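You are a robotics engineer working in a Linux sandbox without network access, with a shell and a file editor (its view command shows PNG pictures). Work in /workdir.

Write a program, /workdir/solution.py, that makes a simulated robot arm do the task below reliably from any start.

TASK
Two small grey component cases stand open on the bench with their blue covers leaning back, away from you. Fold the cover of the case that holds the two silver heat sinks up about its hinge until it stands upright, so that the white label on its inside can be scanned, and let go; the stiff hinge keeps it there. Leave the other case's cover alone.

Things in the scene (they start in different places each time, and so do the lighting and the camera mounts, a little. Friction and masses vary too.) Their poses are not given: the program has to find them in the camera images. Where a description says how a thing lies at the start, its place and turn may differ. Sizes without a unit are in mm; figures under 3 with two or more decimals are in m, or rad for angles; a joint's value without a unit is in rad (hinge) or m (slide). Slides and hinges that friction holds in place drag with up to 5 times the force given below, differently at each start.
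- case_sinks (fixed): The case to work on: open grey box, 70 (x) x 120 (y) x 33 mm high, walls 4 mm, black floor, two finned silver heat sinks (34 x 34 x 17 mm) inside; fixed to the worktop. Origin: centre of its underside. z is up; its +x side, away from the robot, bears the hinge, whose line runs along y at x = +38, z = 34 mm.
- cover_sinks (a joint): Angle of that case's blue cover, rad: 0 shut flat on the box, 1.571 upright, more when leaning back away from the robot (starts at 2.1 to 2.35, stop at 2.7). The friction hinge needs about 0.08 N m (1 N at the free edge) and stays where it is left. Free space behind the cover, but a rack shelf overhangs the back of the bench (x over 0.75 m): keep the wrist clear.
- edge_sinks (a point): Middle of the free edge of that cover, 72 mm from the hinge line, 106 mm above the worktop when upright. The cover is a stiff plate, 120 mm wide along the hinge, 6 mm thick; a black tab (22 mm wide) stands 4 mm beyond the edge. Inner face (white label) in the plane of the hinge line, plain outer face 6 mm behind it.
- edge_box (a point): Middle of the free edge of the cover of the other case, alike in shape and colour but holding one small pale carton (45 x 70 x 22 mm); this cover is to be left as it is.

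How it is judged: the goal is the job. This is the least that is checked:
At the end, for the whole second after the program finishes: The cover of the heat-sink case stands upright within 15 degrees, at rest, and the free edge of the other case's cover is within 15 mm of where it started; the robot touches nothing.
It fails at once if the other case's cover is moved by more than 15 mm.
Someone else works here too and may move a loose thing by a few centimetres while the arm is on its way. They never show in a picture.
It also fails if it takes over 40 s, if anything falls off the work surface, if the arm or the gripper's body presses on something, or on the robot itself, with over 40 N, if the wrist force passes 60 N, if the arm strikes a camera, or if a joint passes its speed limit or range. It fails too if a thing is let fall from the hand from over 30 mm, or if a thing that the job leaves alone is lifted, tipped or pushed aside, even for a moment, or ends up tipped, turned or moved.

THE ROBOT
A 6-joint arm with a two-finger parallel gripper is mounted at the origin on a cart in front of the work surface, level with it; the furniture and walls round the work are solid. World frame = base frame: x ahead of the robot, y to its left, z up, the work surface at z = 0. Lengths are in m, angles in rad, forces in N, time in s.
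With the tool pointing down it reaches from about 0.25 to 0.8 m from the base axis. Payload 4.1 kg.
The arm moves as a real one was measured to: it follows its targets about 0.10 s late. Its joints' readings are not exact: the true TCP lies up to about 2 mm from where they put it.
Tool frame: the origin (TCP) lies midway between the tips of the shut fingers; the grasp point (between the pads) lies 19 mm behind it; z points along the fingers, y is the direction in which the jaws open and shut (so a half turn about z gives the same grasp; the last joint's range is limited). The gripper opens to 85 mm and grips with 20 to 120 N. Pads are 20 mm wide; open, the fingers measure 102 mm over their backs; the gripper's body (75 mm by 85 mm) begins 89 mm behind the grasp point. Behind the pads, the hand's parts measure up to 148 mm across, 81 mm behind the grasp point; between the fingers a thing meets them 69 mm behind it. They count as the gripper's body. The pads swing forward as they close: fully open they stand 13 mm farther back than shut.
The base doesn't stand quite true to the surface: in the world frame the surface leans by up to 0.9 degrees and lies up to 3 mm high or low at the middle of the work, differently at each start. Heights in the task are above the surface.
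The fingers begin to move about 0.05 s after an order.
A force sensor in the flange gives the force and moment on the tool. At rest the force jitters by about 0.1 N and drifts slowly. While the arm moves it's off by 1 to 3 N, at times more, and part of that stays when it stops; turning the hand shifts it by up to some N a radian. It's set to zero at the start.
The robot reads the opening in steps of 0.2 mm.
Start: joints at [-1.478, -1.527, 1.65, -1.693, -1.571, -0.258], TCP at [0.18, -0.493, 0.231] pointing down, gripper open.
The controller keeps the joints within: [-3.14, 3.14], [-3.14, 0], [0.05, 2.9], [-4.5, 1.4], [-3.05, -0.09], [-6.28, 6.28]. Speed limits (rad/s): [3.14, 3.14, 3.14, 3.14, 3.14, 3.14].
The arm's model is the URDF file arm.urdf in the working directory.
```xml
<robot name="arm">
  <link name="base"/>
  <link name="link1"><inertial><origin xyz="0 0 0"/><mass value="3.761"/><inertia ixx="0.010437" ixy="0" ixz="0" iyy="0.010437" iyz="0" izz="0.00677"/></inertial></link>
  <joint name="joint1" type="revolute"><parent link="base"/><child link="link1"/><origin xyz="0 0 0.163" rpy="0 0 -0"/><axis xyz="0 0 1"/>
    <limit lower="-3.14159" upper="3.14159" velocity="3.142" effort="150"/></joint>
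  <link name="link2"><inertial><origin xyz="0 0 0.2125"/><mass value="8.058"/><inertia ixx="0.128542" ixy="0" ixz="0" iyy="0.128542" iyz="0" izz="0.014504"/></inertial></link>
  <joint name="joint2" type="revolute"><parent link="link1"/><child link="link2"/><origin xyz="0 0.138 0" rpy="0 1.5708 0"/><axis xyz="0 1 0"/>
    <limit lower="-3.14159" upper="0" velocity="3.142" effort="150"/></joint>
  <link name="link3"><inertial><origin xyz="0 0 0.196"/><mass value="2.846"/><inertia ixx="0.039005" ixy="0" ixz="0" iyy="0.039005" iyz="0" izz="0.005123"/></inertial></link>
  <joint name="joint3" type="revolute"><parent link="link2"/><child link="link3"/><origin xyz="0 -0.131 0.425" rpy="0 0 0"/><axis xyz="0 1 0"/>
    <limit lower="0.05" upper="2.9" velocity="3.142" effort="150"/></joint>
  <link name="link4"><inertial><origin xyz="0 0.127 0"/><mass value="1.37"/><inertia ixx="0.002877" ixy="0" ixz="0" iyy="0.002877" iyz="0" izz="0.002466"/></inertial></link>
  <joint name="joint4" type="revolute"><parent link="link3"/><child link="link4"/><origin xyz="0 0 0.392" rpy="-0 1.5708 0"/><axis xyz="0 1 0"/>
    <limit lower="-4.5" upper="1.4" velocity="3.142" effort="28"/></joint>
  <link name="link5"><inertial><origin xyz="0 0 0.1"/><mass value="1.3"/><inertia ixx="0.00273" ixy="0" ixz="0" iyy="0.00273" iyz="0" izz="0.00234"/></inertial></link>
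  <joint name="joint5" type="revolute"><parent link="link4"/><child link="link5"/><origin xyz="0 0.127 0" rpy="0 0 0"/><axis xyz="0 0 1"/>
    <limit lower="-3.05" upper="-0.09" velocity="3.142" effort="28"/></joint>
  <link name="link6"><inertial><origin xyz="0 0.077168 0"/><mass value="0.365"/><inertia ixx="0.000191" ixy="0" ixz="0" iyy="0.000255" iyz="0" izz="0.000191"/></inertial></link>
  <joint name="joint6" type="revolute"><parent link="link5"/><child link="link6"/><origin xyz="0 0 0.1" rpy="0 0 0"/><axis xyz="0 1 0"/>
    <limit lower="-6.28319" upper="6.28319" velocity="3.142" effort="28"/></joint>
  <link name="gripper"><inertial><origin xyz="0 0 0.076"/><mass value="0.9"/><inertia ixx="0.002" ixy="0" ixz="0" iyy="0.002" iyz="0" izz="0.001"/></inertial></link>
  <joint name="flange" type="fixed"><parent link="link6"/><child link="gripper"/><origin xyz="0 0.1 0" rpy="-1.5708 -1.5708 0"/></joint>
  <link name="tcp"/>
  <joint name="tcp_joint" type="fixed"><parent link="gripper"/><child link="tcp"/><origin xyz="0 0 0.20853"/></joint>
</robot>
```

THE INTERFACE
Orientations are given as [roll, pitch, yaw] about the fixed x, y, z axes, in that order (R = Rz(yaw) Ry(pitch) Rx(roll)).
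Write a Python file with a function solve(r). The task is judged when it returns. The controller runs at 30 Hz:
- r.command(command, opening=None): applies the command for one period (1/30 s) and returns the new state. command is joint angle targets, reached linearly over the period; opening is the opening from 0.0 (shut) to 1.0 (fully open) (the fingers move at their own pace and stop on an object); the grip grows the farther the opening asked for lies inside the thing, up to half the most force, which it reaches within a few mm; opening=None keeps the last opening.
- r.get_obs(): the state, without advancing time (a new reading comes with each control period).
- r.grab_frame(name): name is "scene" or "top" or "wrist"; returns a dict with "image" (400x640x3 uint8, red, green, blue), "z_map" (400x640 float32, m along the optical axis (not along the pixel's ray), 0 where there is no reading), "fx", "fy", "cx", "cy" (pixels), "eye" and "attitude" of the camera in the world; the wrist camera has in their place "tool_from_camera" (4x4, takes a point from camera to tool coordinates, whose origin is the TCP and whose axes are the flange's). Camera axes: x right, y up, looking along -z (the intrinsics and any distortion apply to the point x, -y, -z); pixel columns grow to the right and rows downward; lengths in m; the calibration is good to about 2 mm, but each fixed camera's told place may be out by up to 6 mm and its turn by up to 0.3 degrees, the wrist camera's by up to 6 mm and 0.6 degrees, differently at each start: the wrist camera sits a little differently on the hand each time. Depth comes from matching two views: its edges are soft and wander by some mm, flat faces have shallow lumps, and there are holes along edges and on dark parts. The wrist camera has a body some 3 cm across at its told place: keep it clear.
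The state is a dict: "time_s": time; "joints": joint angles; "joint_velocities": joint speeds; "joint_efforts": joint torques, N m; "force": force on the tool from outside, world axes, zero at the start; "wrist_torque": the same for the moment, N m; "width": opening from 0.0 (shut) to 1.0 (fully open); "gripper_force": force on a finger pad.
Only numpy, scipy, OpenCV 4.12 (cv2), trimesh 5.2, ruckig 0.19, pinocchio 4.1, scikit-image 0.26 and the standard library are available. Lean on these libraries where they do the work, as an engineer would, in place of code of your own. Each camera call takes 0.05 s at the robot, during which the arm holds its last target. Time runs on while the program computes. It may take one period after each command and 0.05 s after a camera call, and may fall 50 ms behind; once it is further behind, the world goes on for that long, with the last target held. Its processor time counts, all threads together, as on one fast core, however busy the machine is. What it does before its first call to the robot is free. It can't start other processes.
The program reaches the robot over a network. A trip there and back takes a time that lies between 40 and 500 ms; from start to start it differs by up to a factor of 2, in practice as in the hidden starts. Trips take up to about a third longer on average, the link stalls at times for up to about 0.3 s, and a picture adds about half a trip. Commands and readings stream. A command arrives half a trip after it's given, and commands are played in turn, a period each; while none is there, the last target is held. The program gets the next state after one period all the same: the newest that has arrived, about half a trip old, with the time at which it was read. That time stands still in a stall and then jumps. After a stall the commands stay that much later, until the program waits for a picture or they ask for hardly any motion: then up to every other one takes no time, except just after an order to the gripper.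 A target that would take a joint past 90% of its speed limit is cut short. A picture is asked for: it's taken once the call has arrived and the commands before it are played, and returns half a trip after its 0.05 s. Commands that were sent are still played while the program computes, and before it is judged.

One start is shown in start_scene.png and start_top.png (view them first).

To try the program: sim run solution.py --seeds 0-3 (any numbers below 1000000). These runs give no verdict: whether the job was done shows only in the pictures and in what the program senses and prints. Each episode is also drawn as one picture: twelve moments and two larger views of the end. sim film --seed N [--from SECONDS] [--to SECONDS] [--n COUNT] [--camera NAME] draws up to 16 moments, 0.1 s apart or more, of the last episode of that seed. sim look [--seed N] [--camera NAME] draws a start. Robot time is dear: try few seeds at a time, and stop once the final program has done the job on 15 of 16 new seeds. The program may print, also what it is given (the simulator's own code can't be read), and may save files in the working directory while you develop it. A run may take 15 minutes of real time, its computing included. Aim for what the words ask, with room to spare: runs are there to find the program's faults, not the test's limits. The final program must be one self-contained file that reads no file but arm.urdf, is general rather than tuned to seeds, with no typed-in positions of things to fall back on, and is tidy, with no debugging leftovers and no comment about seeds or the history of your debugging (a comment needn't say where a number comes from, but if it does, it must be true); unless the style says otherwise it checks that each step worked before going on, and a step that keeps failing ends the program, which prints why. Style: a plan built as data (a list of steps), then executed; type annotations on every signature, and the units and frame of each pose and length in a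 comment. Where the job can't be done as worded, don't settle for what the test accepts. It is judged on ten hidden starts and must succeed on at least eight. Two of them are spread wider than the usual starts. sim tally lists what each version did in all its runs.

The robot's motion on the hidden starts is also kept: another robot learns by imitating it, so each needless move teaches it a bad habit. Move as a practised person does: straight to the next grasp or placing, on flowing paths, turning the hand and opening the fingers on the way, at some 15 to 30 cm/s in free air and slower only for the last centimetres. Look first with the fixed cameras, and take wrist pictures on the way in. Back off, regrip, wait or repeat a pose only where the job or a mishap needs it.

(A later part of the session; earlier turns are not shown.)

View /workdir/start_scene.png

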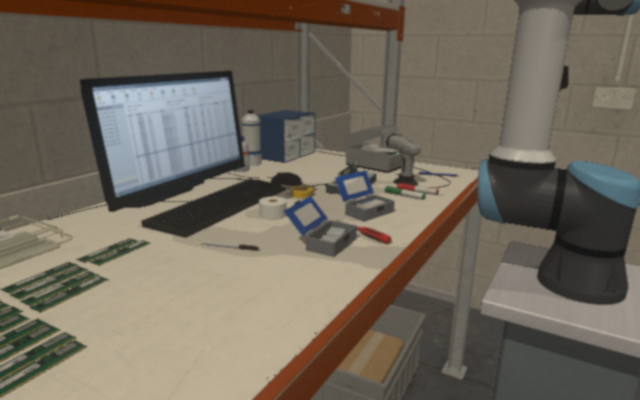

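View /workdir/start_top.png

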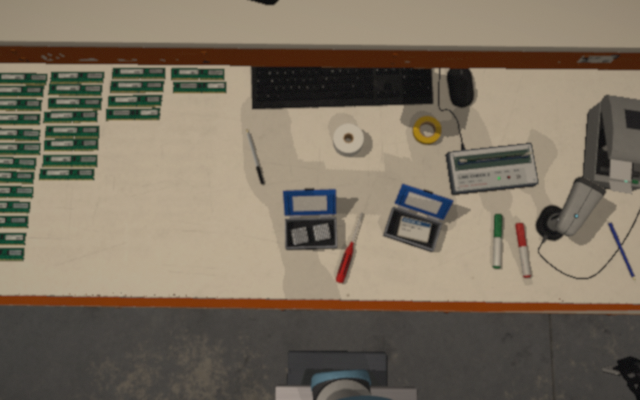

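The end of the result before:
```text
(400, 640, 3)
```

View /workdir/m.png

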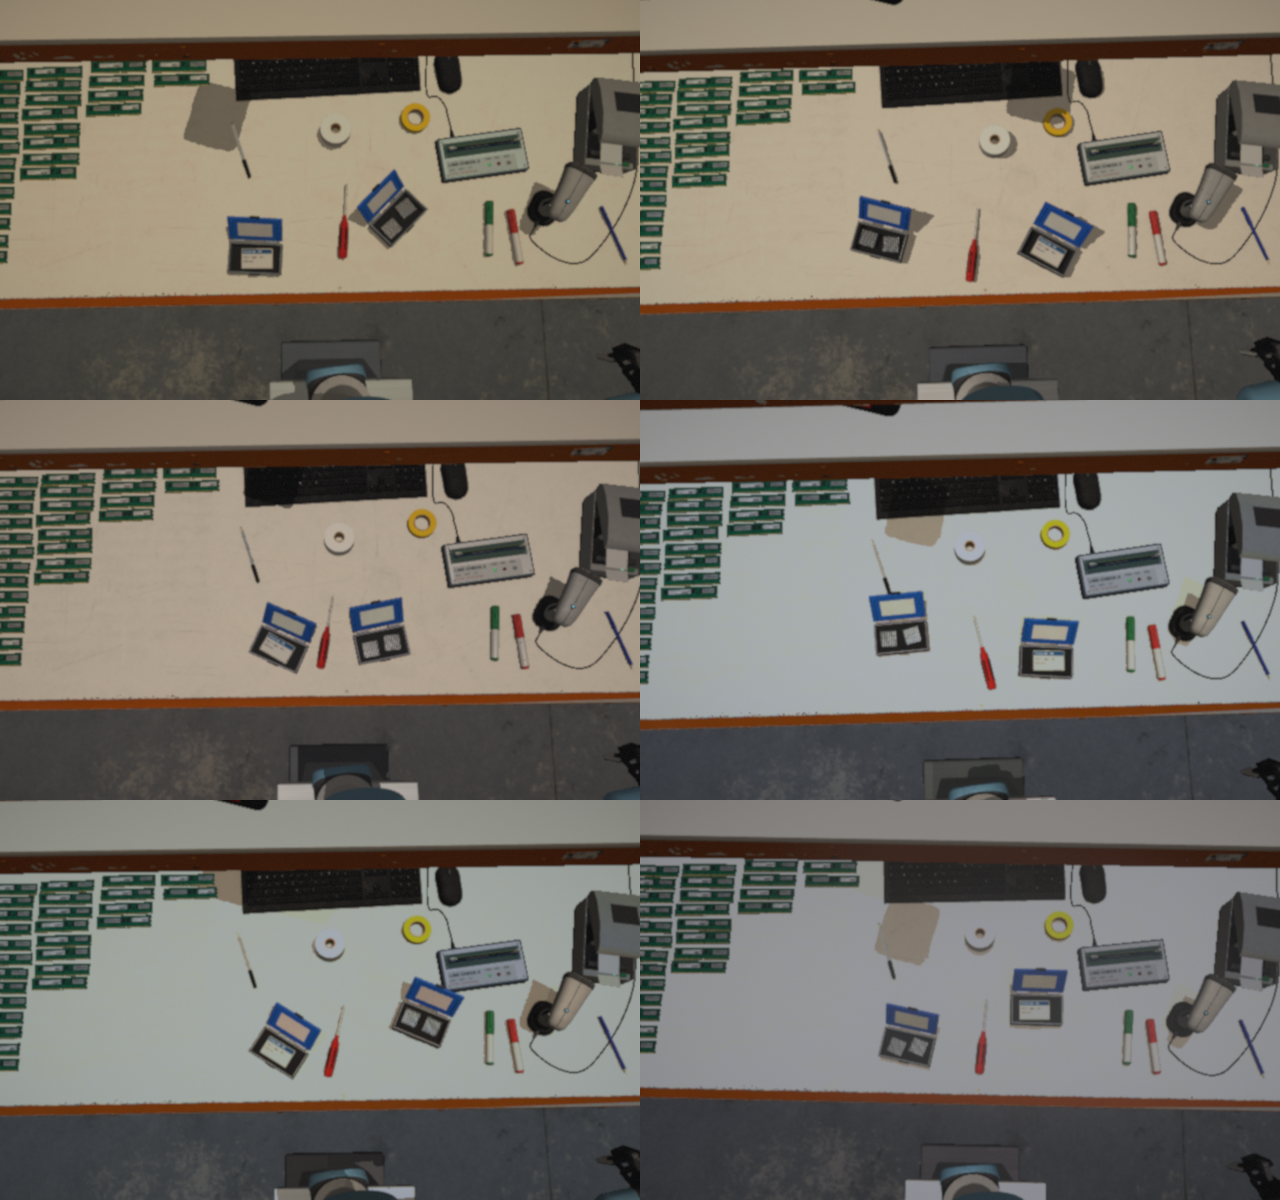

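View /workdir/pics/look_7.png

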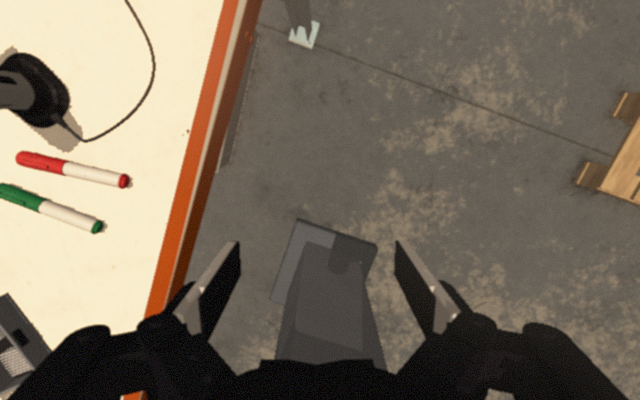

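```bash
cd /workdir; mkdir -p data; cat > rec.py <<'E'
import pickle,time,glob
def solve(r):
    o=r.get_obs(); d={'obs':o}
    for n in ('top','scene','wrist'):
        d[n]=r.grab_frame(n); print(n,r.get_obs()['time_s'])
    k=len(glob.glob('data/f*.pkl'))
    pickle.dump(d,open(f'data/f{time.time_ns()}.pkl','wb'))
    print(o,{n:{k:v for k,v in d[n].items() if k not in('image','z_map')} for n in ('top','scene','wrist')})
E
time sim run rec.py --seeds 1-8; ls data pics
```

```text
seed 1: ran (2.04 s)
  peaks (forces smoothed over 0.04 s; joint_speed as a share of its limit): {'wrist_N': 0.02, 'joint_speed': 0.0}
  printed:
    top 0.175
    scene 0.425
    wrist 0.6667
    {'time_s': 0.0, 'joints': array([-1.4781  , -1.527084,  1.649604, -1.693224, -1.570788, -0.258084]), 'joint_velocities': array([-0.00049118,  0.00018756, -0.00175316,  0.0005438 ,  0.00111989,
            0.00119622]), 'joint_efforts': array([ 3.20571560e-01, -2.49066734e+01, -2.29494200e+01, -2.51744847e+00,
            2.68044420e-02,  7.04336191e-03]), 'force': array([0., 0., 0.]), 'wrist_torque': array([0.00991528, 0.00660981, 0.00373619]), 'gripper_force': 0.0, 'width': 0.9994730679156908} {'top': {'fx': 596.7420577510057, 'fy': 596.7420577510057, 'cx': 318.1801270183212, 'cy': 203.00922370176093, 'eye': array([0.36317732, 0.06002234, 1.37688489]), 'attitude': array([ 0.13244779, -0.00501135, -1.5898627 ])}, 'scene': {'fx': 463.5133323440188, 'fy': 463.5133323440188, 'cx': 319.1959252197869, 'cy': 201.5908826910714, 'eye': array([0.05631109, 0.95286408, 0.41584009]), 'attitude': array([ 1.24770039, -0.00671518, -2.60543543])}, 'wrist': {'fx': 336.8820795081168, 'fy': 336.8820795081168, 'cx': 318.73087563448473, 'cy': 202.63280998532684, 'tool_from_camera': array([[ 1.33215580e-03,  9.70327239e-01,  2.41791802e-01,
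             7.32964910e-02],
           [ 9.99999087e-01, -1.34734800e-03, -1.02510187e-04,
            -1.75246369e-03],
           [ 2.26309273e-04,  2.41791718e-01, -9.70328148e-01,
            -1.88352896e-01],
           [ 0.00000000e+00,  0.00000000e+00,  0.00000000e+00,
             1.00000000e+00]])}}
seed 2: ran (1.92 s)
  peaks (forces smoothed over 0.04 s; joint_speed as a share of its limit): {'wrist_N': 0.03, 'joint_speed': 0.0}
  printed:
    top 0.2333
    scene 0.4
    wrist 0.575
    {'time_s': 0.0, 'joints': array([-1.478052, -1.527084,  1.649628, -1.693188, -1.570824, -0.25806 ]), 'joint_velocities': array([-0.000316  , -0.00044973,  0.00109351,  0.00062003,  0.00165933,
           -0.00115031]), 'joint_efforts': array([-2.40289484e-01, -2.45152301e+01, -2.29956819e+01, -2.53534409e+00,
           -7.99438999e-03, -5.46691286e-03]), 'force': array([0., 0., 0.]), 'wrist_torque': array([-0.00015221,  0.00144047,  0.00108625]), 'gripper_force': 0.0, 'width': 0.9994730679156908} {'top': {'fx': 596.7420577510057, 'fy': 596.7420577510057, 'cx': 318.1801270183212, 'cy': 203.00922370176093, 'eye': array([0.32866065, 0.03676898, 1.40210333]), 'attitude': array([ 0.1670903 ,  0.01806719, -1.59985842])}, 'scene': {'fx': 463.5133323440188, 'fy': 463.5133323440188, 'cx': 319.1959252197869, 'cy': 201.5908826910714, 'eye': array([0.02923666, 0.92947187, 0.42355647]), 'attitude': array([ 1.24130504,  0.00462913, -2.61647143])}, 'wrist': {'fx': 336.8820795081168, 'fy': 336.8820795081168, 'cx': 318.73087563448473, 'cy': 202.63280998532684, 'tool_from_camera': array([[ 1.33215580e-03,  9.70327239e-01,  2.41791802e-01,
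             7.33051510e-02],
           [ 9.99999087e-01, -1.34734800e-03, -1.02510187e-04,
            -1.76485341e-03],
           [ 2.26309273e-04,  2.41791718e-01, -9.70328148e-01,
            -1.88340151e-01],
           [ 0.00000000e+00,  0.00000000e+00,  0.00000000e+00,
             1.00000000e+00]])}}
seed 3: ran (1.78 s)
  peaks (forces smoothed over 0.04 s; joint_speed as a share of its limit): {'wrist_N': 0.03, 'joint_speed': 0.0}
  printed:
    top 0.1167
    scene 0.3
    wrist 0.4417
    {'time_s': 0.0, 'joints': array([-1.478088, -1.527096,  1.649592, -1.6932  , -1.570752, -0.258096]), 'joint_velocities': array([-0.00059322,  0.00072933,  0.00011915,  0.00033644, -0.00034447,
           -0.00055453]), 'joint_efforts': array([-4.18920253e-01, -2.48192119e+01, -2.29654538e+01, -2.51441839e+00,
           -2.38487657e-02, -1.09734499e-03]), 'force': array([0., 0., 0.]), 'wrist_torque': array([-0.00780575,  0.0012226 ,  0.00595052]), 'gripper_force': 0.0, 'width': 0.9994730679156908} {'top': {'fx': 596.7420577510057, 'fy': 596.7420577510057, 'cx': 318.1801270183212, 'cy': 203.00922370176093, 'eye': array([0.32683358, 0.04491516, 1.39263236]), 'attitude': array([ 0.16679186,  0.0090891 , -1.5830688 ])}, 'scene': {'fx': 463.5133323440188, 'fy': 463.5133323440188, 'cx': 319.1959252197869, 'cy': 201.5908826910714, 'eye': array([0.03369298, 0.94371669, 0.41438664]), 'attitude': array([ 1.26390254, -0.00687873, -2.60726706])}, 'wrist': {'fx': 336.8820795081168, 'fy': 336.8820795081168, 'cx': 318.73087563448473, 'cy': 202.63280998532684, 'tool_from_camera': array([[ 1.33215580e-03,  9.70327239e-01,  2.41791802e-01,
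             7.32997280e-02],
           [ 9.99999087e-01, -1.34734800e-03, -1.02510187e-04,
            -1.75593568e-03],
           [ 2.26309273e-04,  2.41791718e-01, -9.70328148e-01,
            -1.88356161e-01],
           [ 0.00000000e+00,  0.00000000e+00,  0.00000000e+00,
             1.00000000e+00]])}}
seed 4: ran (2.01 s)
  peaks (forces smoothed over 0.04 s; joint_speed as a share of its limit): {'wrist_N': 0.02, 'joint_speed': 0.0}
  printed:
    top 0.1917
    scene 0.425
    wrist 0.65
    {'time_s': 0.0, 'joints': array([-1.478088, -1.527084,  1.649616, -1.693176, -1.570788, -0.258108]), 'joint_velocities': array([ 5.60753030e-04,  2.27422982e-04, -1.85200623e-04, -5.59120786e-04,
           -2.17781949e-04, -9.59214730e-05]), 'joint_efforts': array([ 2.66845029e-01, -2.50085215e+01, -2.29469378e+01, -2.51205575e+00,
            6.40452052e-03, -4.22131758e-03]), 'force': array([0., 0., 0.]), 'wrist_torque': array([ 0.00138468, -0.00258981,  0.01211905]), 'gripper_force': 0.0, 'width': 0.9994730679156908} {'top': {'fx': 596.7420577510057, 'fy': 596.7420577510057, 'cx': 318.1801270183212, 'cy': 203.00922370176093, 'eye': array([0.36037998, 0.06073275, 1.37585405]), 'attitude': array([ 0.16259607, -0.00653483, -1.60333407])}, 'scene': {'fx': 463.5133323440188, 'fy': 463.5133323440188, 'cx': 319.1959252197869, 'cy': 201.5908826910714, 'eye': array([0.05023058, 0.95747933, 0.43718444]), 'attitude': array([ 1.23814282, -0.01688138, -2.61713323])}, 'wrist': {'fx': 336.8820795081168, 'fy': 336.8820795081168, 'cx': 318.73087563448473, 'cy': 202.63280998532684, 'tool_from_camera': array([[ 1.33215580e-03,  9.70327239e-01,  2.41791802e-01,
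             7.32932479e-02],
           [ 9.99999087e-01, -1.34734800e-03, -1.02510187e-04,
            -1.74852889e-03],
           [ 2.26309273e-04,  2.41791718e-01, -9.70328148e-01,
            -1.88353084e-01],
           [ 0.00000000e+00,  0.00000000e+00,  0.00000000e+00,
             1.00000000e+00]])}}
seed 5: ran (1.96 s)
  peaks (forces smoothed over 0.04 s; joint_speed as a share of its limit): {'wrist_N': 0.02, 'joint_speed': 0.0}
  printed:
    top 0.1167
    scene 0.4667
    wrist 0.6083
    {'time_s': 0.0, 'joints': array([-1.478076, -1.52712 ,  1.649604, -1.693248, -1.570776, -0.258144]), 'joint_velocities': array([ 0.00067628,  0.001176  , -0.00071173, -0.00127063,  0.00014229,
            0.00051409]), 'joint_efforts': array([-2.18824143e-01, -2.44221496e+01, -2.30162097e+01, -2.53341515e+00,
           -1.23308399e-02,  3.61558228e-03]), 'force': array([0., 0., 0.]), 'wrist_torque': array([-0.01166326, -0.0041021 , -0.00099504]), 'gripper_force': 0.0, 'width': 0.9994730679156908} {'top': {'fx': 596.7420577510057, 'fy': 596.7420577510057, 'cx': 318.1801270183212, 'cy': 203.00922370176093, 'eye': array([0.32309227, 0.0392297 , 1.40027104]), 'attitude': array([ 0.17619164,  0.01205775, -1.59045839])}, 'scene': {'fx': 463.5133323440188, 'fy': 463.5133323440188, 'cx': 319.1959252197869, 'cy': 201.5908826910714, 'eye': array([0.04202655, 0.9564609 , 0.42003198]), 'attitude': array([ 1.27474018,  0.0179968 , -2.60312351])}, 'wrist': {'fx': 336.8820795081168, 'fy': 336.8820795081168, 'cx': 318.73087563448473, 'cy': 202.63280998532684, 'tool_from_camera': array([[ 1.33215580e-03,  9.70327239e-01,  2.41791802e-01,
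             7.33054860e-02],
           [ 9.99999087e-01, -1.34734800e-03, -1.02510187e-04,
            -1.76457264e-03],
           [ 2.26309273e-04,  2.41791718e-01, -9.70328148e-01,
            -1.88344809e-01],
           [ 0.00000000e+00,  0.00000000e+00,  0.00000000e+00,
             1.00000000e+00]])}}
seed 6: ran (1.92 s)
  peaks (forces smoothed over 0.04 s; joint_speed as a share of its limit): {'wrist_N': 0.03, 'joint_speed': 0.0}
  printed:
    top 0.15
    scene 0.375
    wrist 0.575
    {'time_s': 0.0, 'joints': array([-1.478124, -1.52712 ,  1.649604, -1.693212, -1.570836, -0.258072]), 'joint_velocities': array([-0.0013824 ,  0.00155002, -0.00032096, -0.00087072, -0.00062962,
            0.00044924]), 'joint_efforts': array([ 2.11418184e-01, -2.47882448e+01, -2.29678214e+01, -2.51399502e+00,
            2.29543310e-02,  3.43635654e-03]), 'force': array([0., 0., 0.]), 'wrist_torque': array([ 0.00144259, -0.00780524,  0.005382  ]), 'gripper_force': 0.0, 'width': 0.9994730679156908} {'top': {'fx': 596.7420577510057, 'fy': 596.7420577510057, 'cx': 318.1801270183212, 'cy': 203.00922370176093, 'eye': array([0.34549703, 0.03489593, 1.40672704]), 'attitude': array([ 0.15072488,  0.0039004 , -1.54717465])}, 'scene': {'fx': 463.5133323440188, 'fy': 463.5133323440188, 'cx': 319.1959252197869, 'cy': 201.5908826910714, 'eye': array([0.05743541, 0.96086809, 0.44328012]), 'attitude': array([ 1.25139999,  0.01382737, -2.62810746])}, 'wrist': {'fx': 336.8820795081168, 'fy': 336.8820795081168, 'cx': 318.73087563448473, 'cy': 202.63280998532684, 'tool_from_camera': array([[ 1.33215580e-03,  9.70327239e-01,  2.41791802e-01,
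             7.32970326e-02],
           [ 9.99999087e-01, -1.34734800e-03, -1.02510187e-04,
            -1.75283408e-03],
           [ 2.26309273e-04,  2.41791718e-01, -9.70328148e-01,
            -1.88354958e-01],
           [ 0.00000000e+00,  0.00000000e+00,  0.00000000e+00,
             1.00000000e+00]])}}
seed 7: ran (1.77 s)
  peaks (forces smoothed over 0.04 s; joint_speed as a share of its limit): {'wrist_N': 0.03, 'joint_speed': 0.0}
  printed:
    top 0.1167
    scene 0.2833
    wrist 0.4417
    {'time_s': 0.0, 'joints': array([-1.478112, -1.527084,  1.649604, -1.693248, -1.570788, -0.258132]), 'joint_velocities': array([-0.00058629,  0.00016391,  0.00034203, -0.00026199,  0.00127519,
           -0.00128078]), 'joint_efforts': array([-3.77742928e-01, -2.44573951e+01, -2.30074740e+01, -2.51994041e+00,
           -2.14935226e-02, -1.05539176e-02]), 'force': array([0., 0., 0.]), 'wrist_torque': array([ 0.00919789, -0.00320599, -0.00849245]), 'gripper_force': 0.0, 'width': 0.9994730679156908} {'top': {'fx': 596.7420577510057, 'fy': 596.7420577510057, 'cx': 318.1801270183212, 'cy': 203.00922370176093, 'eye': array([0.3377721 , 0.05111489, 1.37121658]), 'attitude': array([ 0.15962434, -0.0127986 , -1.58653661])}, 'scene': {'fx': 463.5133323440188, 'fy': 463.5133323440188, 'cx': 319.1959252197869, 'cy': 201.5908826910714, 'eye': array([0.01820087, 0.9358213 , 0.41317363]), 'attitude': array([ 1.28171359,  0.02409593, -2.60493764])}, 'wrist': {'fx': 336.8820795081168, 'fy': 336.8820795081168, 'cx': 318.73087563448473, 'cy': 202.63280998532684, 'tool_from_camera': array([[ 1.33215580e-03,  9.70327239e-01,  2.41791802e-01,
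             7.32932515e-02],
           [ 9.99999087e-01, -1.34734800e-03, -1.02510187e-04,
            -1.74858498e-03],
           [ 2.26309273e-04,  2.41791718e-01, -9.70328148e-01,
            -1.88352709e-01],
           [ 0.00000000e+00,  0.00000000e+00,  0.00000000e+00,
             1.00000000e+00]])}}
seed 8: ran (1.82 s)
  peaks (forces smoothed over 0.04 s; joint_speed as a share of its limit): {'wrist_N': 0.02, 'joint_speed': 0.0}
  printed:
    top 0.1333
    scene 0.3083
    wrist 0.4917
    {'time_s': 0.0, 'joints': array([-1.478088, -1.527108,  1.649556, -1.693176, -1.570764, -0.25806 ]), 'joint_velocities': array([-4.22525006e-04,  6.70025460e-04,  3.40501025e-05, -8.88535179e-04,
            1.64059076e-04,  2.31301072e-04]), 'joint_efforts': array([ 1.56191838e-01, -2.49737344e+01, -2.29620980e+01, -2.49951065e+00,
           -7.73991880e-04, -2.67559840e-03]), 'force': array([0., 0., 0.]), 'wrist_torque': array([-0.00874372,  0.00306224,  0.00185678]), 'gripper_force': 0.0, 'width': 0.9994730679156908} {'top': {'fx': 596.7420577510057, 'fy': 596.7420577510057, 'cx': 318.1801270183212, 'cy': 203.00922370176093, 'eye': array([0.32884594, 0.06547563, 1.39392024]), 'attitude': array([ 0.17560119, -0.01107472, -1.59935976])}, 'scene': {'fx': 463.5133323440188, 'fy': 463.5133323440188, 'cx': 319.1959252197869, 'cy': 201.5908826910714, 'eye': array([0.02237812, 0.95413667, 0.42937379]), 'attitude': array([ 1.2687978 , -0.01873656, -2.58562625])}, 'wrist': {'fx': 336.8820795081168, 'fy': 336.8820795081168, 'cx': 318.73087563448473, 'cy': 202.63280998532684, 'tool_from_camera': array([[ 1.33215580e-03,  9.70327239e-01,  2.41791802e-01,
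             7.33062026e-02],
           [ 9.99999087e-01, -1.34734800e-03, -1.02510187e-04,
            -1.76579973e-03],
           [ 2.26309273e-04,  2.41791718e-01, -9.70328148e-01,
            -1.88342461e-01],
           [ 0.00000000e+00,  0.00000000e+00,  0.00000000e+00,
             1.00000000e+00]])}}
8 run
data:
f1799214643110858424.pkl
f1799214643429036025.pkl
f1799214643591498523.pkl
f1799214644253867115.pkl
f1799214648050521896.pkl
f1799214648348476911.pkl
f1799214649304244754.pkl
f1799214651033730192.pkl

pics:
look_1.png
look_2.png
look_3.png
look_4.png
look_5.png
look_6.png
look_7.png

real	0m12.517s
user	0m0.022s
sys	0m0.009s
```

```bash
cd /workdir; cat > v.py <<'E'
import pickle,glob,cv2,numpy as np
from scipy.spatial.transform import Rotation as Ro
def cloud(f):
    z=f['z_map'];v,u=np.indices(z.shape)
    p=np.stack([(u-f['cx'])/f['fx']*z,-(v-f['cy'])/f['fy']*z,-z],-1)
    return p@Ro.from_euler('xyz',f['attitude']).as_matrix().T+f['eye']
rows=[]
for fn in sorted(glob.glob('data/f*.pkl')):
    d=pickle.load(open(fn,'rb'));f=d['top'];P=cloud(f)
    h=cv2.applyColorMap(np.clip((P[...,2]+.01)/.12*255,0,255).astype('u1'),cv2.COLORMAP_TURBO);h[f['z_map']==0]=0
    c=np.s_[150:300,200:500]
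    rows.append(cv2.resize(np.hstack([f['image'][c][...,::-1],h[c]]),None,fx=3,fy=3,interpolation=cv2.INTER_NEAREST))
cv2.imwrite('m.png',np.vstack(rows[:4]))
f=d['scene'];P=cloud(f)
h=cv2.applyColorMap(np.clip((P[...,2]+.01)/.12*255,0,255).astype('u1'),cv2.COLORMAP_TURBO);h[f['z_map']==0]=0
f=d['top'];P=cloud(f)
h2=cv2.applyColorMap(np.clip((P[...,2]+.01)/.3*255,0,255).astype('u1'),cv2.COLORMAP_TURBO);h2[f['z_map']==0]=0
cv2.imwrite('m2.png',np.vstack([np.hstack([d['scene']['image'][...,::-1],h]),np.hstack([f['image'][...,::-1],h2])]))
for v in range(20,90,5): print(v,P[v,320])
for v,u in [(200,560),(190,590),(130,610),(150,480),(135,335),(210,550)]: print(P[v,u])
E
python3 v.py
```

View /workdir/m.png

View /workdir/m2.png

```text
20 [0.7473715  0.0417681  0.57552638]
25 [0.74143714 0.04188576 0.57161767]
30 [0.7327572  0.04216047 0.57318545]
35 [0.72429171 0.04242427 0.57442237]
40 [0.71699675 0.04262059 0.57328654]
45 [0.71129762 0.04272205 0.56871343]
50 [0.71016188 0.04254718 0.55395033]
55 [0.70919322 0.04235406 0.53823721]
60 [0.70780781 0.04217776 0.52285697]
65 [0.71015169 0.04176077 0.4980941 ]
70 [0.32884594 0.06547563 1.39392024]
75 [0.88924349 0.02976875 0.01673473]
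80 [0.87740894 0.03007761 0.01420847]
85 [0.86403063 0.03048713 0.01563884]
[ 0.54247588 -0.47088407  0.14660666]
[0.32884594 0.06547563 1.39392024]
[ 0.69098309 -0.58958413  0.15860464]
[ 0.68484865 -0.33993526  0.03997241]
[ 7.29809696e-01 -5.54166089e-04  4.04662189e-02]
[ 0.52430525 -0.45492705  0.12819855]
```

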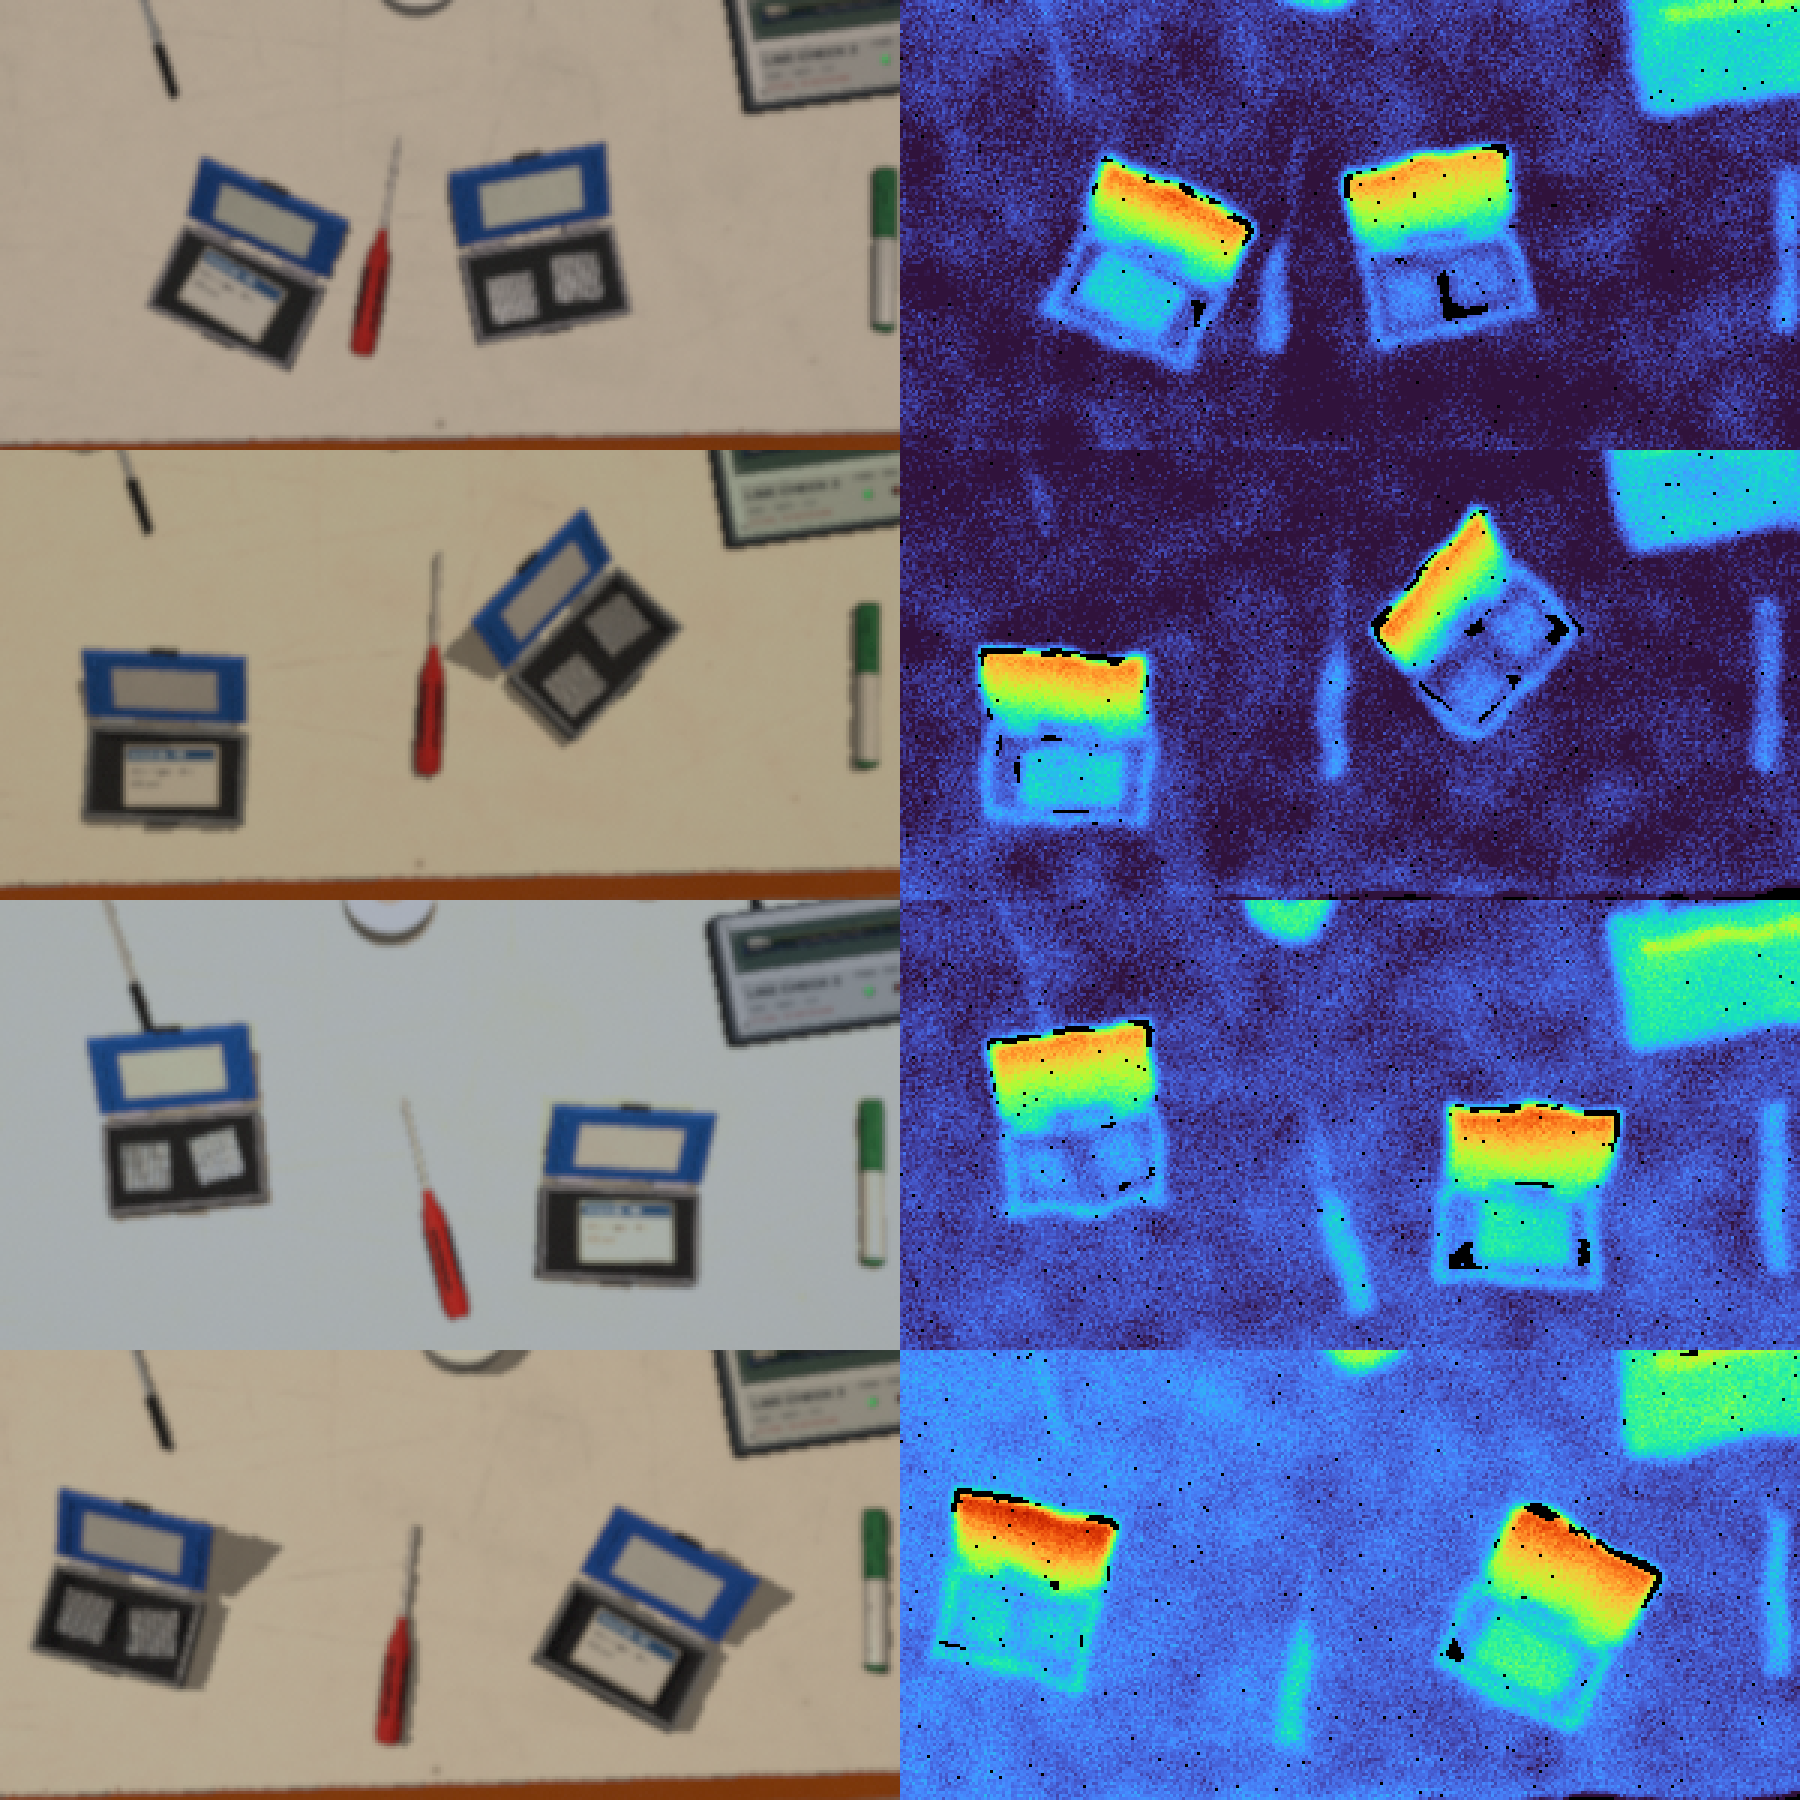

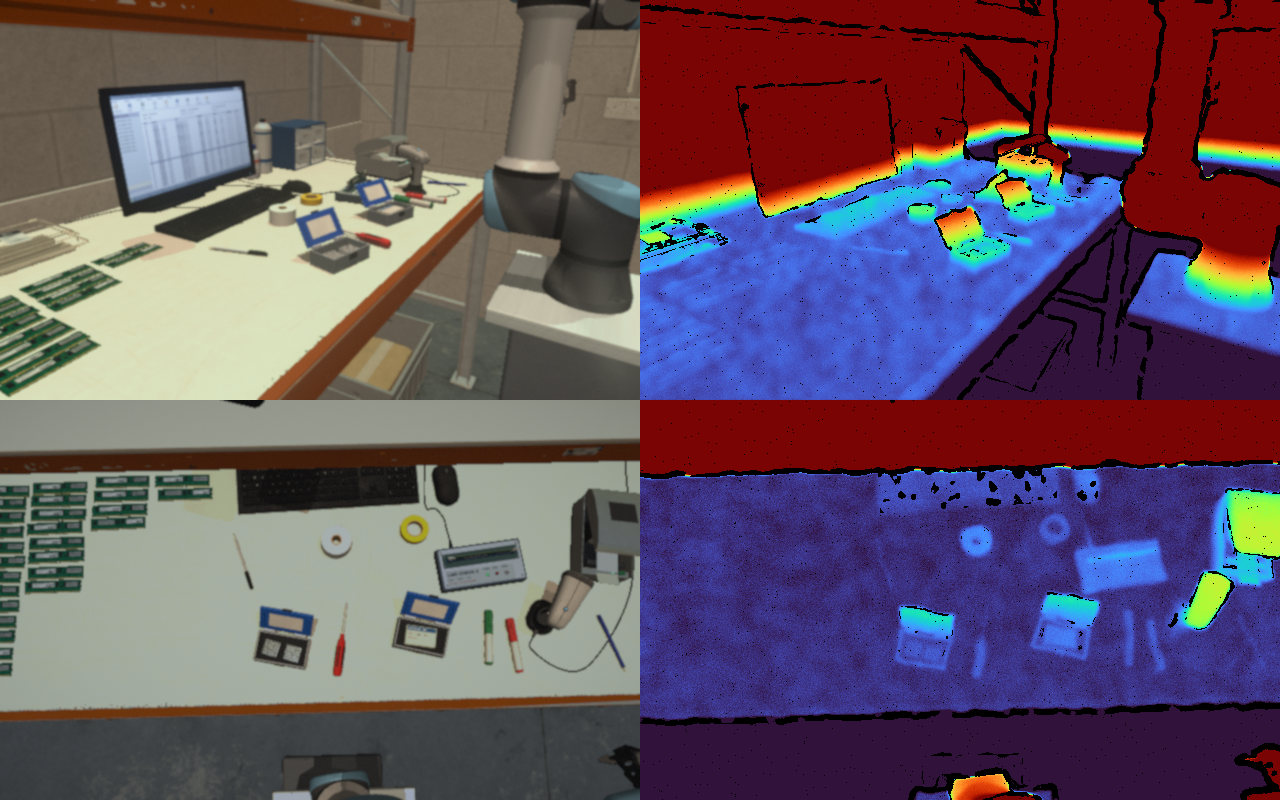

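```bash
cd /workdir; cat > v2.py <<'E'
import pickle,glob,cv2,numpy as np
from scipy.spatial.transform import Rotation as Ro
def cloud(f):
    z=f['z_map'];v,u=np.indices(z.shape)
    p=np.stack([(u-f['cx'])/f['fx']*z,-(v-f['cy'])/f['fy']*z,-z],-1)
    return p@Ro.from_euler('xyz',f['attitude']).as_matrix().T+f['eye']
for fn in sorted(glob.glob('data/f*.pkl')):
    d=pickle.load(open(fn,'rb'))
    for n in ('top','scene'):
        f=d[n];P=cloud(f)[f['z_map']>0]
        m=(P[:,2]>.42)&(P[:,2]<.7)&(abs(P[:,1])<.35)&(P[:,0]>.55)&(P[:,0]<.8)
        t=(abs(P[:,2])<.03)&(abs(P[:,1])<.35)&(P[:,0]>.4)&(P[:,0]<.7)
        print(n,np.percentile(P[m][:,[0,2]],[2,50,98],axis=0).T.round(3).tolist(),np.median(P[t,2]).round(4),end=' | ')
    print()
import pinocchio as pin
m=pin.buildModelFromUrdf('arm.urdf');D=m.createData();pin.framesForwardKinematics(m,D,d['obs']['joints']);print(D.oMf[m.getFrameId('tcp')]);print([D.oMi[i].translation for i in range(1,7)])
E
python3 v2.py
```

```text
top [[0.699, 0.72, 0.768], [0.497, 0.571, 0.575]] -0.0053 | scene [[0.697, 0.702, 0.735], [0.489, 0.506, 0.553]] 0.0005 | 
top [[0.709, 0.724, 0.765], [0.488, 0.563, 0.568]] -0.0073 | scene [[0.715, 0.72, 0.753], [0.48, 0.495, 0.533]] -0.0054 | 
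top [[0.705, 0.73, 0.78], [0.496, 0.568, 0.584]] -0.0007 | scene [[0.711, 0.715, 0.749], [0.49, 0.505, 0.542]] 0.0059 | 
top [[0.706, 0.725, 0.774], [0.5, 0.577, 0.585]] 0.0075 | scene [[0.701, 0.706, 0.74], [0.479, 0.495, 0.53]] -0.0063 | 
top [[0.703, 0.727, 0.78], [0.494, 0.568, 0.576]] -0.0002 | scene [[0.71, 0.714, 0.736], [0.488, 0.516, 0.561]] 0.0038 | 
top [[0.711, 0.73, 0.779], [0.498, 0.574, 0.579]] 0.004 | scene [[0.71, 0.715, 0.738], [0.492, 0.517, 0.562]] 0.0087 | 
top [[0.701, 0.716, 0.757], [0.497, 0.574, 0.582]] 0.0021 | scene [[0.695, 0.7, 0.726], [0.485, 0.515, 0.56]] 0.0003 | 
top [[0.707, 0.728, 0.779], [0.499, 0.573, 0.578]] 0.0032 | scene [[0.708, 0.712, 0.736], [0.492, 0.518, 0.568]] 0.0038 | 
  R =
    0.343623    -0.939108  2.17329e-05
   -0.939108    -0.343623  7.70787e-05
-6.49173e-05 -4.68956e-05           -1
  p =  0.180426 -0.493019  0.231176

[array([0.   , 0.   , 0.163]), array([0.13740738, 0.01277543, 0.163     ]), array([ 0.00868844, -0.01783545,  0.5875944 ]), array([ 0.04470633, -0.40522944,  0.53971322]), array([ 0.17116095, -0.39347234,  0.53971322]), array([ 0.18041851, -0.4930429 ,  0.53970565])]
```

```bash
cd /workdir; cat > solution.py <<'E'
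"""Fold the cover of the heat-sink case upright with the shut fingers.

The top camera finds both cases and tells which holds the heat sinks. The hand
goes to just above that cover, measures it with the wrist camera, hooks behind
its free edge, draws it along the arc about the hinge, lets go and looks again.

Units: m, rad, N, s, unless a comment says px. Frames:
  world  the robot's base frame
  hinge  origin at the middle of a case's hinge line, y along the line, z up,
         x towards the side to which the open cover leans
  tool   origin at the TCP, z along the fingers, wrist camera on the +x side
"""
from dataclasses import dataclass, replace
from typing import Any, Callable

import cv2
import numpy as np
import pinocchio as pin
from ruckig import InputParameter, Ruckig, Trajectory
from scipy.interpolate import CubicSpline
from scipy.ndimage import map_coordinates
from scipy.optimize import least_squares
from scipy.spatial.transform import Rotation, Slerp

cv2.setNumThreads(1)

# The cases, m.
HINGE_HEIGHT = 0.034        # above the worktop
HINGE_OFFSET = 0.038        # from the middle of the box, along hinge x
COVER_LENGTH = 0.072        # hinge line to free edge
COVER_WIDTH = 0.120
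COVER_THICKNESS = 0.006
COVER_ROOT = 0.003          # hinge line to where the blue plate shows
CONTENTS_HEIGHT = 0.022     # above the worktop
UPRIGHT = np.pi / 2         # cover angle, rad
TOLERANCE = np.radians(7)   # a cover further than this from upright is pushed again

# The hand and its surroundings, m.
FINGER_HALF_WIDTH = 0.011   # along tool x
OVERLAP = (0.018, 0.014)    # fingertips below the cover's edge at the start and end of a push
STAND_OFF = 0.014           # gap between finger and cover before and after a push
HOVER_HEIGHT = 0.135        # TCP above the worktop, clear of an upright cover
WRIST_DISTANCE = 0.33       # TCP to the upper part of the wrist, along tool -z
WRIST_MAX_X = 0.625         # world x of the wrist's axis that keeps its housing clear of the shelf

# Motion.
PERIOD = 1 / 30             # s
TRAVEL_SPEED = 0.30         # m/s
DESCENT_SPEED = 0.15        # m/s
PUSH_SPEED = 0.07           # m/s
ACCELERATION = 0.7          # m/s^2
JERK = 4.0                  # m/s^3
JOINT_SPEED = 2.2           # rad/s
FORCE_LIMIT = 22.0          # N; the hinge takes 7 at the most


class StepFailed(Exception):
    """A step did not do what it should; the message says why."""


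# ---------------------------------------------------------------- perception

@dataclass(frozen=True)
class Cover:
    hinge: np.ndarray   # middle of the hinge line, world, m
    yaw: float          # heading of hinge x in the world, rad
    angle: float        # 0 shut, pi/2 upright, rad

    def to_world(self, points: np.ndarray) -> np.ndarray:
        """Points (..., 3) in the hinge frame to the world, m."""
        c, s = np.cos(self.yaw), np.sin(self.yaw)
        return points @ np.array([[c, s, 0], [-s, c, 0], [0, 0, 1]]) + self.hinge

    def axes(self) -> np.ndarray:
        """Rows: towards the free edge, along the hinge, out of the outer face; hinge frame."""
        c, s = np.cos(self.angle), np.sin(self.angle)
        return np.array([[-c, 0, s], [0, 1, 0], [s, 0, c]])

    def corners(self) -> np.ndarray:
        """The eight corners of the blue plate, world, m."""
        plate = np.array([[a, b, c] for a in (COVER_ROOT, COVER_LENGTH)
                          for b in (-COVER_WIDTH / 2, COVER_WIDTH / 2)
                          for c in (0, COVER_THICKNESS)])
        return self.to_world(plate @ self.axes())

    def face_distance(self, points: np.ndarray) -> np.ndarray:
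        """How far world points (n, 3) lie behind the inner face, m."""
        return (points - self.hinge) @ (self.to_world(self.axes()[2]) - self.hinge)


class View:
    """One picture together with the camera's pose (4x4, camera to world, m)."""

    def __init__(self, frame: dict[str, Any], pose: np.ndarray) -> None:
        self.rotation, self.eye = pose[:3, :3], pose[:3, 3]
        self.focal = np.array([frame["fx"], -frame["fy"]])      # px; rows grow against camera y
        self.centre = np.array([frame["cx"], frame["cy"]])      # px
        self.depth = frame["z_map"]
        self.image = frame["image"].astype(np.float32)
        coarse = self.points(np.mgrid[0:self.depth.shape[1]:6, 0:self.depth.shape[0]:6].reshape(2, -1).T)
        worktop = self.project(coarse[np.abs(coarse[:, 2]) < 0.02]).round().astype(int)
        if len(worktop) < 100:
            raise StepFailed("the worktop is not in the picture")
        self.worktop_points = self.points(worktop)
        white = np.median(self.image[worktop[:, 1], worktop[:, 0]], axis=0)
        self.image /= white     # the worktop's colour cancels the tint of the lighting
        self.blueness = (self.image[..., 2] - self.image[..., 0]) / (self.image[..., 2] + self.image[..., 0] + 0.15)

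    def points(self, pixels: np.ndarray) -> np.ndarray:
        """World points, m, of those pixels (n, 2: column, row) that have a depth."""
        depth = self.depth[pixels[:, 1], pixels[:, 0]]
        rays = np.column_stack([(pixels - self.centre) / self.focal, -np.ones(len(pixels))])
        return (rays * depth[:, None])[depth > 0] @ self.rotation.T + self.eye

    def project(self, points: np.ndarray) -> np.ndarray:
        """Pixels (n, 2: column, row) of world points (n, 3), m."""
        local = (points - self.eye) @ self.rotation
        return local[:, :2] / -local[:, 2:] * self.focal + self.centre

    def worktop_height(self, near: np.ndarray) -> float:
        """World z, m, at which this camera sees the worktop around a world point."""
        distance = np.linalg.norm(self.worktop_points[:, :2] - near[:2], axis=1)
        return float(np.median(self.worktop_points[distance < max(0.15, np.percentile(distance, 2)), 2]))

    def blue_patches(self) -> list[np.ndarray]:
        """Outlines (n, 2), px, of the blue things in the picture."""
        mask = (self.blueness > 0.15).astype(np.uint8)
        outlines, _ = cv2.findContours(mask, cv2.RETR_EXTERNAL, cv2.CHAIN_APPROX_NONE)
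        return [outline[:, 0] for outline in outlines if len(outline) > 60]
E
cat > p.py <<'E'
from solution import *
import pickle,glob
rows=[]
for fn in sorted(glob.glob('data/f*.pkl')):
    f=pickle.load(open(fn,'rb'))['top'];T=np.eye(4);T[:3,:3]=Rotation.from_euler('xyz',f['attitude']).as_matrix();T[:3,3]=f['eye']
    v=View(f,T);c=np.s_[160:290,200:480]
    h=cv2.applyColorMap(np.clip(v.blueness/.7*255,0,255).astype('u1'),cv2.COLORMAP_TURBO)
    print(np.sort(v.blueness[c].ravel())[[-300,-600]], [len(p) for p in v.blue_patches()])
    rows.append(cv2.resize(h[c],None,fx=3,fy=3,interpolation=0))
cv2.imwrite('m.png',np.hstack([np.vstack(rows[:4]),np.vstack(rows[4:])]))
E
python3 p.py
cat > rec2.py <<'E'
import pickle,time,numpy as np,pinocchio as pin,cv2
from scipy.spatial.transform import Rotation
E
```

View /workdir/m.png

```text
[0.56265444 0.5335336 ] [155, 86, 139, 106, 130, 146, 63, 69, 129, 68, 134, 73, 142, 137, 73, 127, 74, 129, 136, 78, 125, 129, 77, 120, 129, 126, 79, 128, 118, 118]
[0.5780229 0.5438433] [84, 72, 140, 61, 147, 105, 109, 140, 134, 145, 140, 134, 141, 134, 130, 132, 126, 129, 132, 125, 127, 131]
[0.5386877 0.5200594] [132, 105, 148, 150, 134, 141, 133, 130, 130, 151, 130, 127, 123, 125, 147, 131, 127, 126]
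[0.5878506  0.56453276] [160, 107, 138, 82, 74, 89, 103, 134, 140, 91, 62, 130, 88, 127, 70, 130, 142, 68, 132, 70, 133, 125, 73, 125, 132, 83, 123, 121, 129, 77, 124, 120, 125]
[0.53298664 0.50340545] [103, 124, 61, 130, 132, 63, 133, 68, 137, 65, 128, 70, 134, 138, 71, 133, 127, 72, 125, 126, 126, 78, 130, 119, 130]
[0.2639148  0.24830697] [119, 104, 133, 139, 128, 62, 127, 68, 130, 68, 130, 73, 118, 81, 69, 122, 62, 78, 121, 106, 81, 120, 119]
[0.5647883  0.53785515] [110, 83, 133, 105, 140, 150, 144, 139, 131, 133, 135, 140, 134, 133, 133, 150, 130, 143, 126, 133]
[0.51279896 0.48073226] [102, 140, 141, 129, 124, 139, 129, 126, 130, 127, 127, 123, 125, 135, 64, 126, 130, 122]
```

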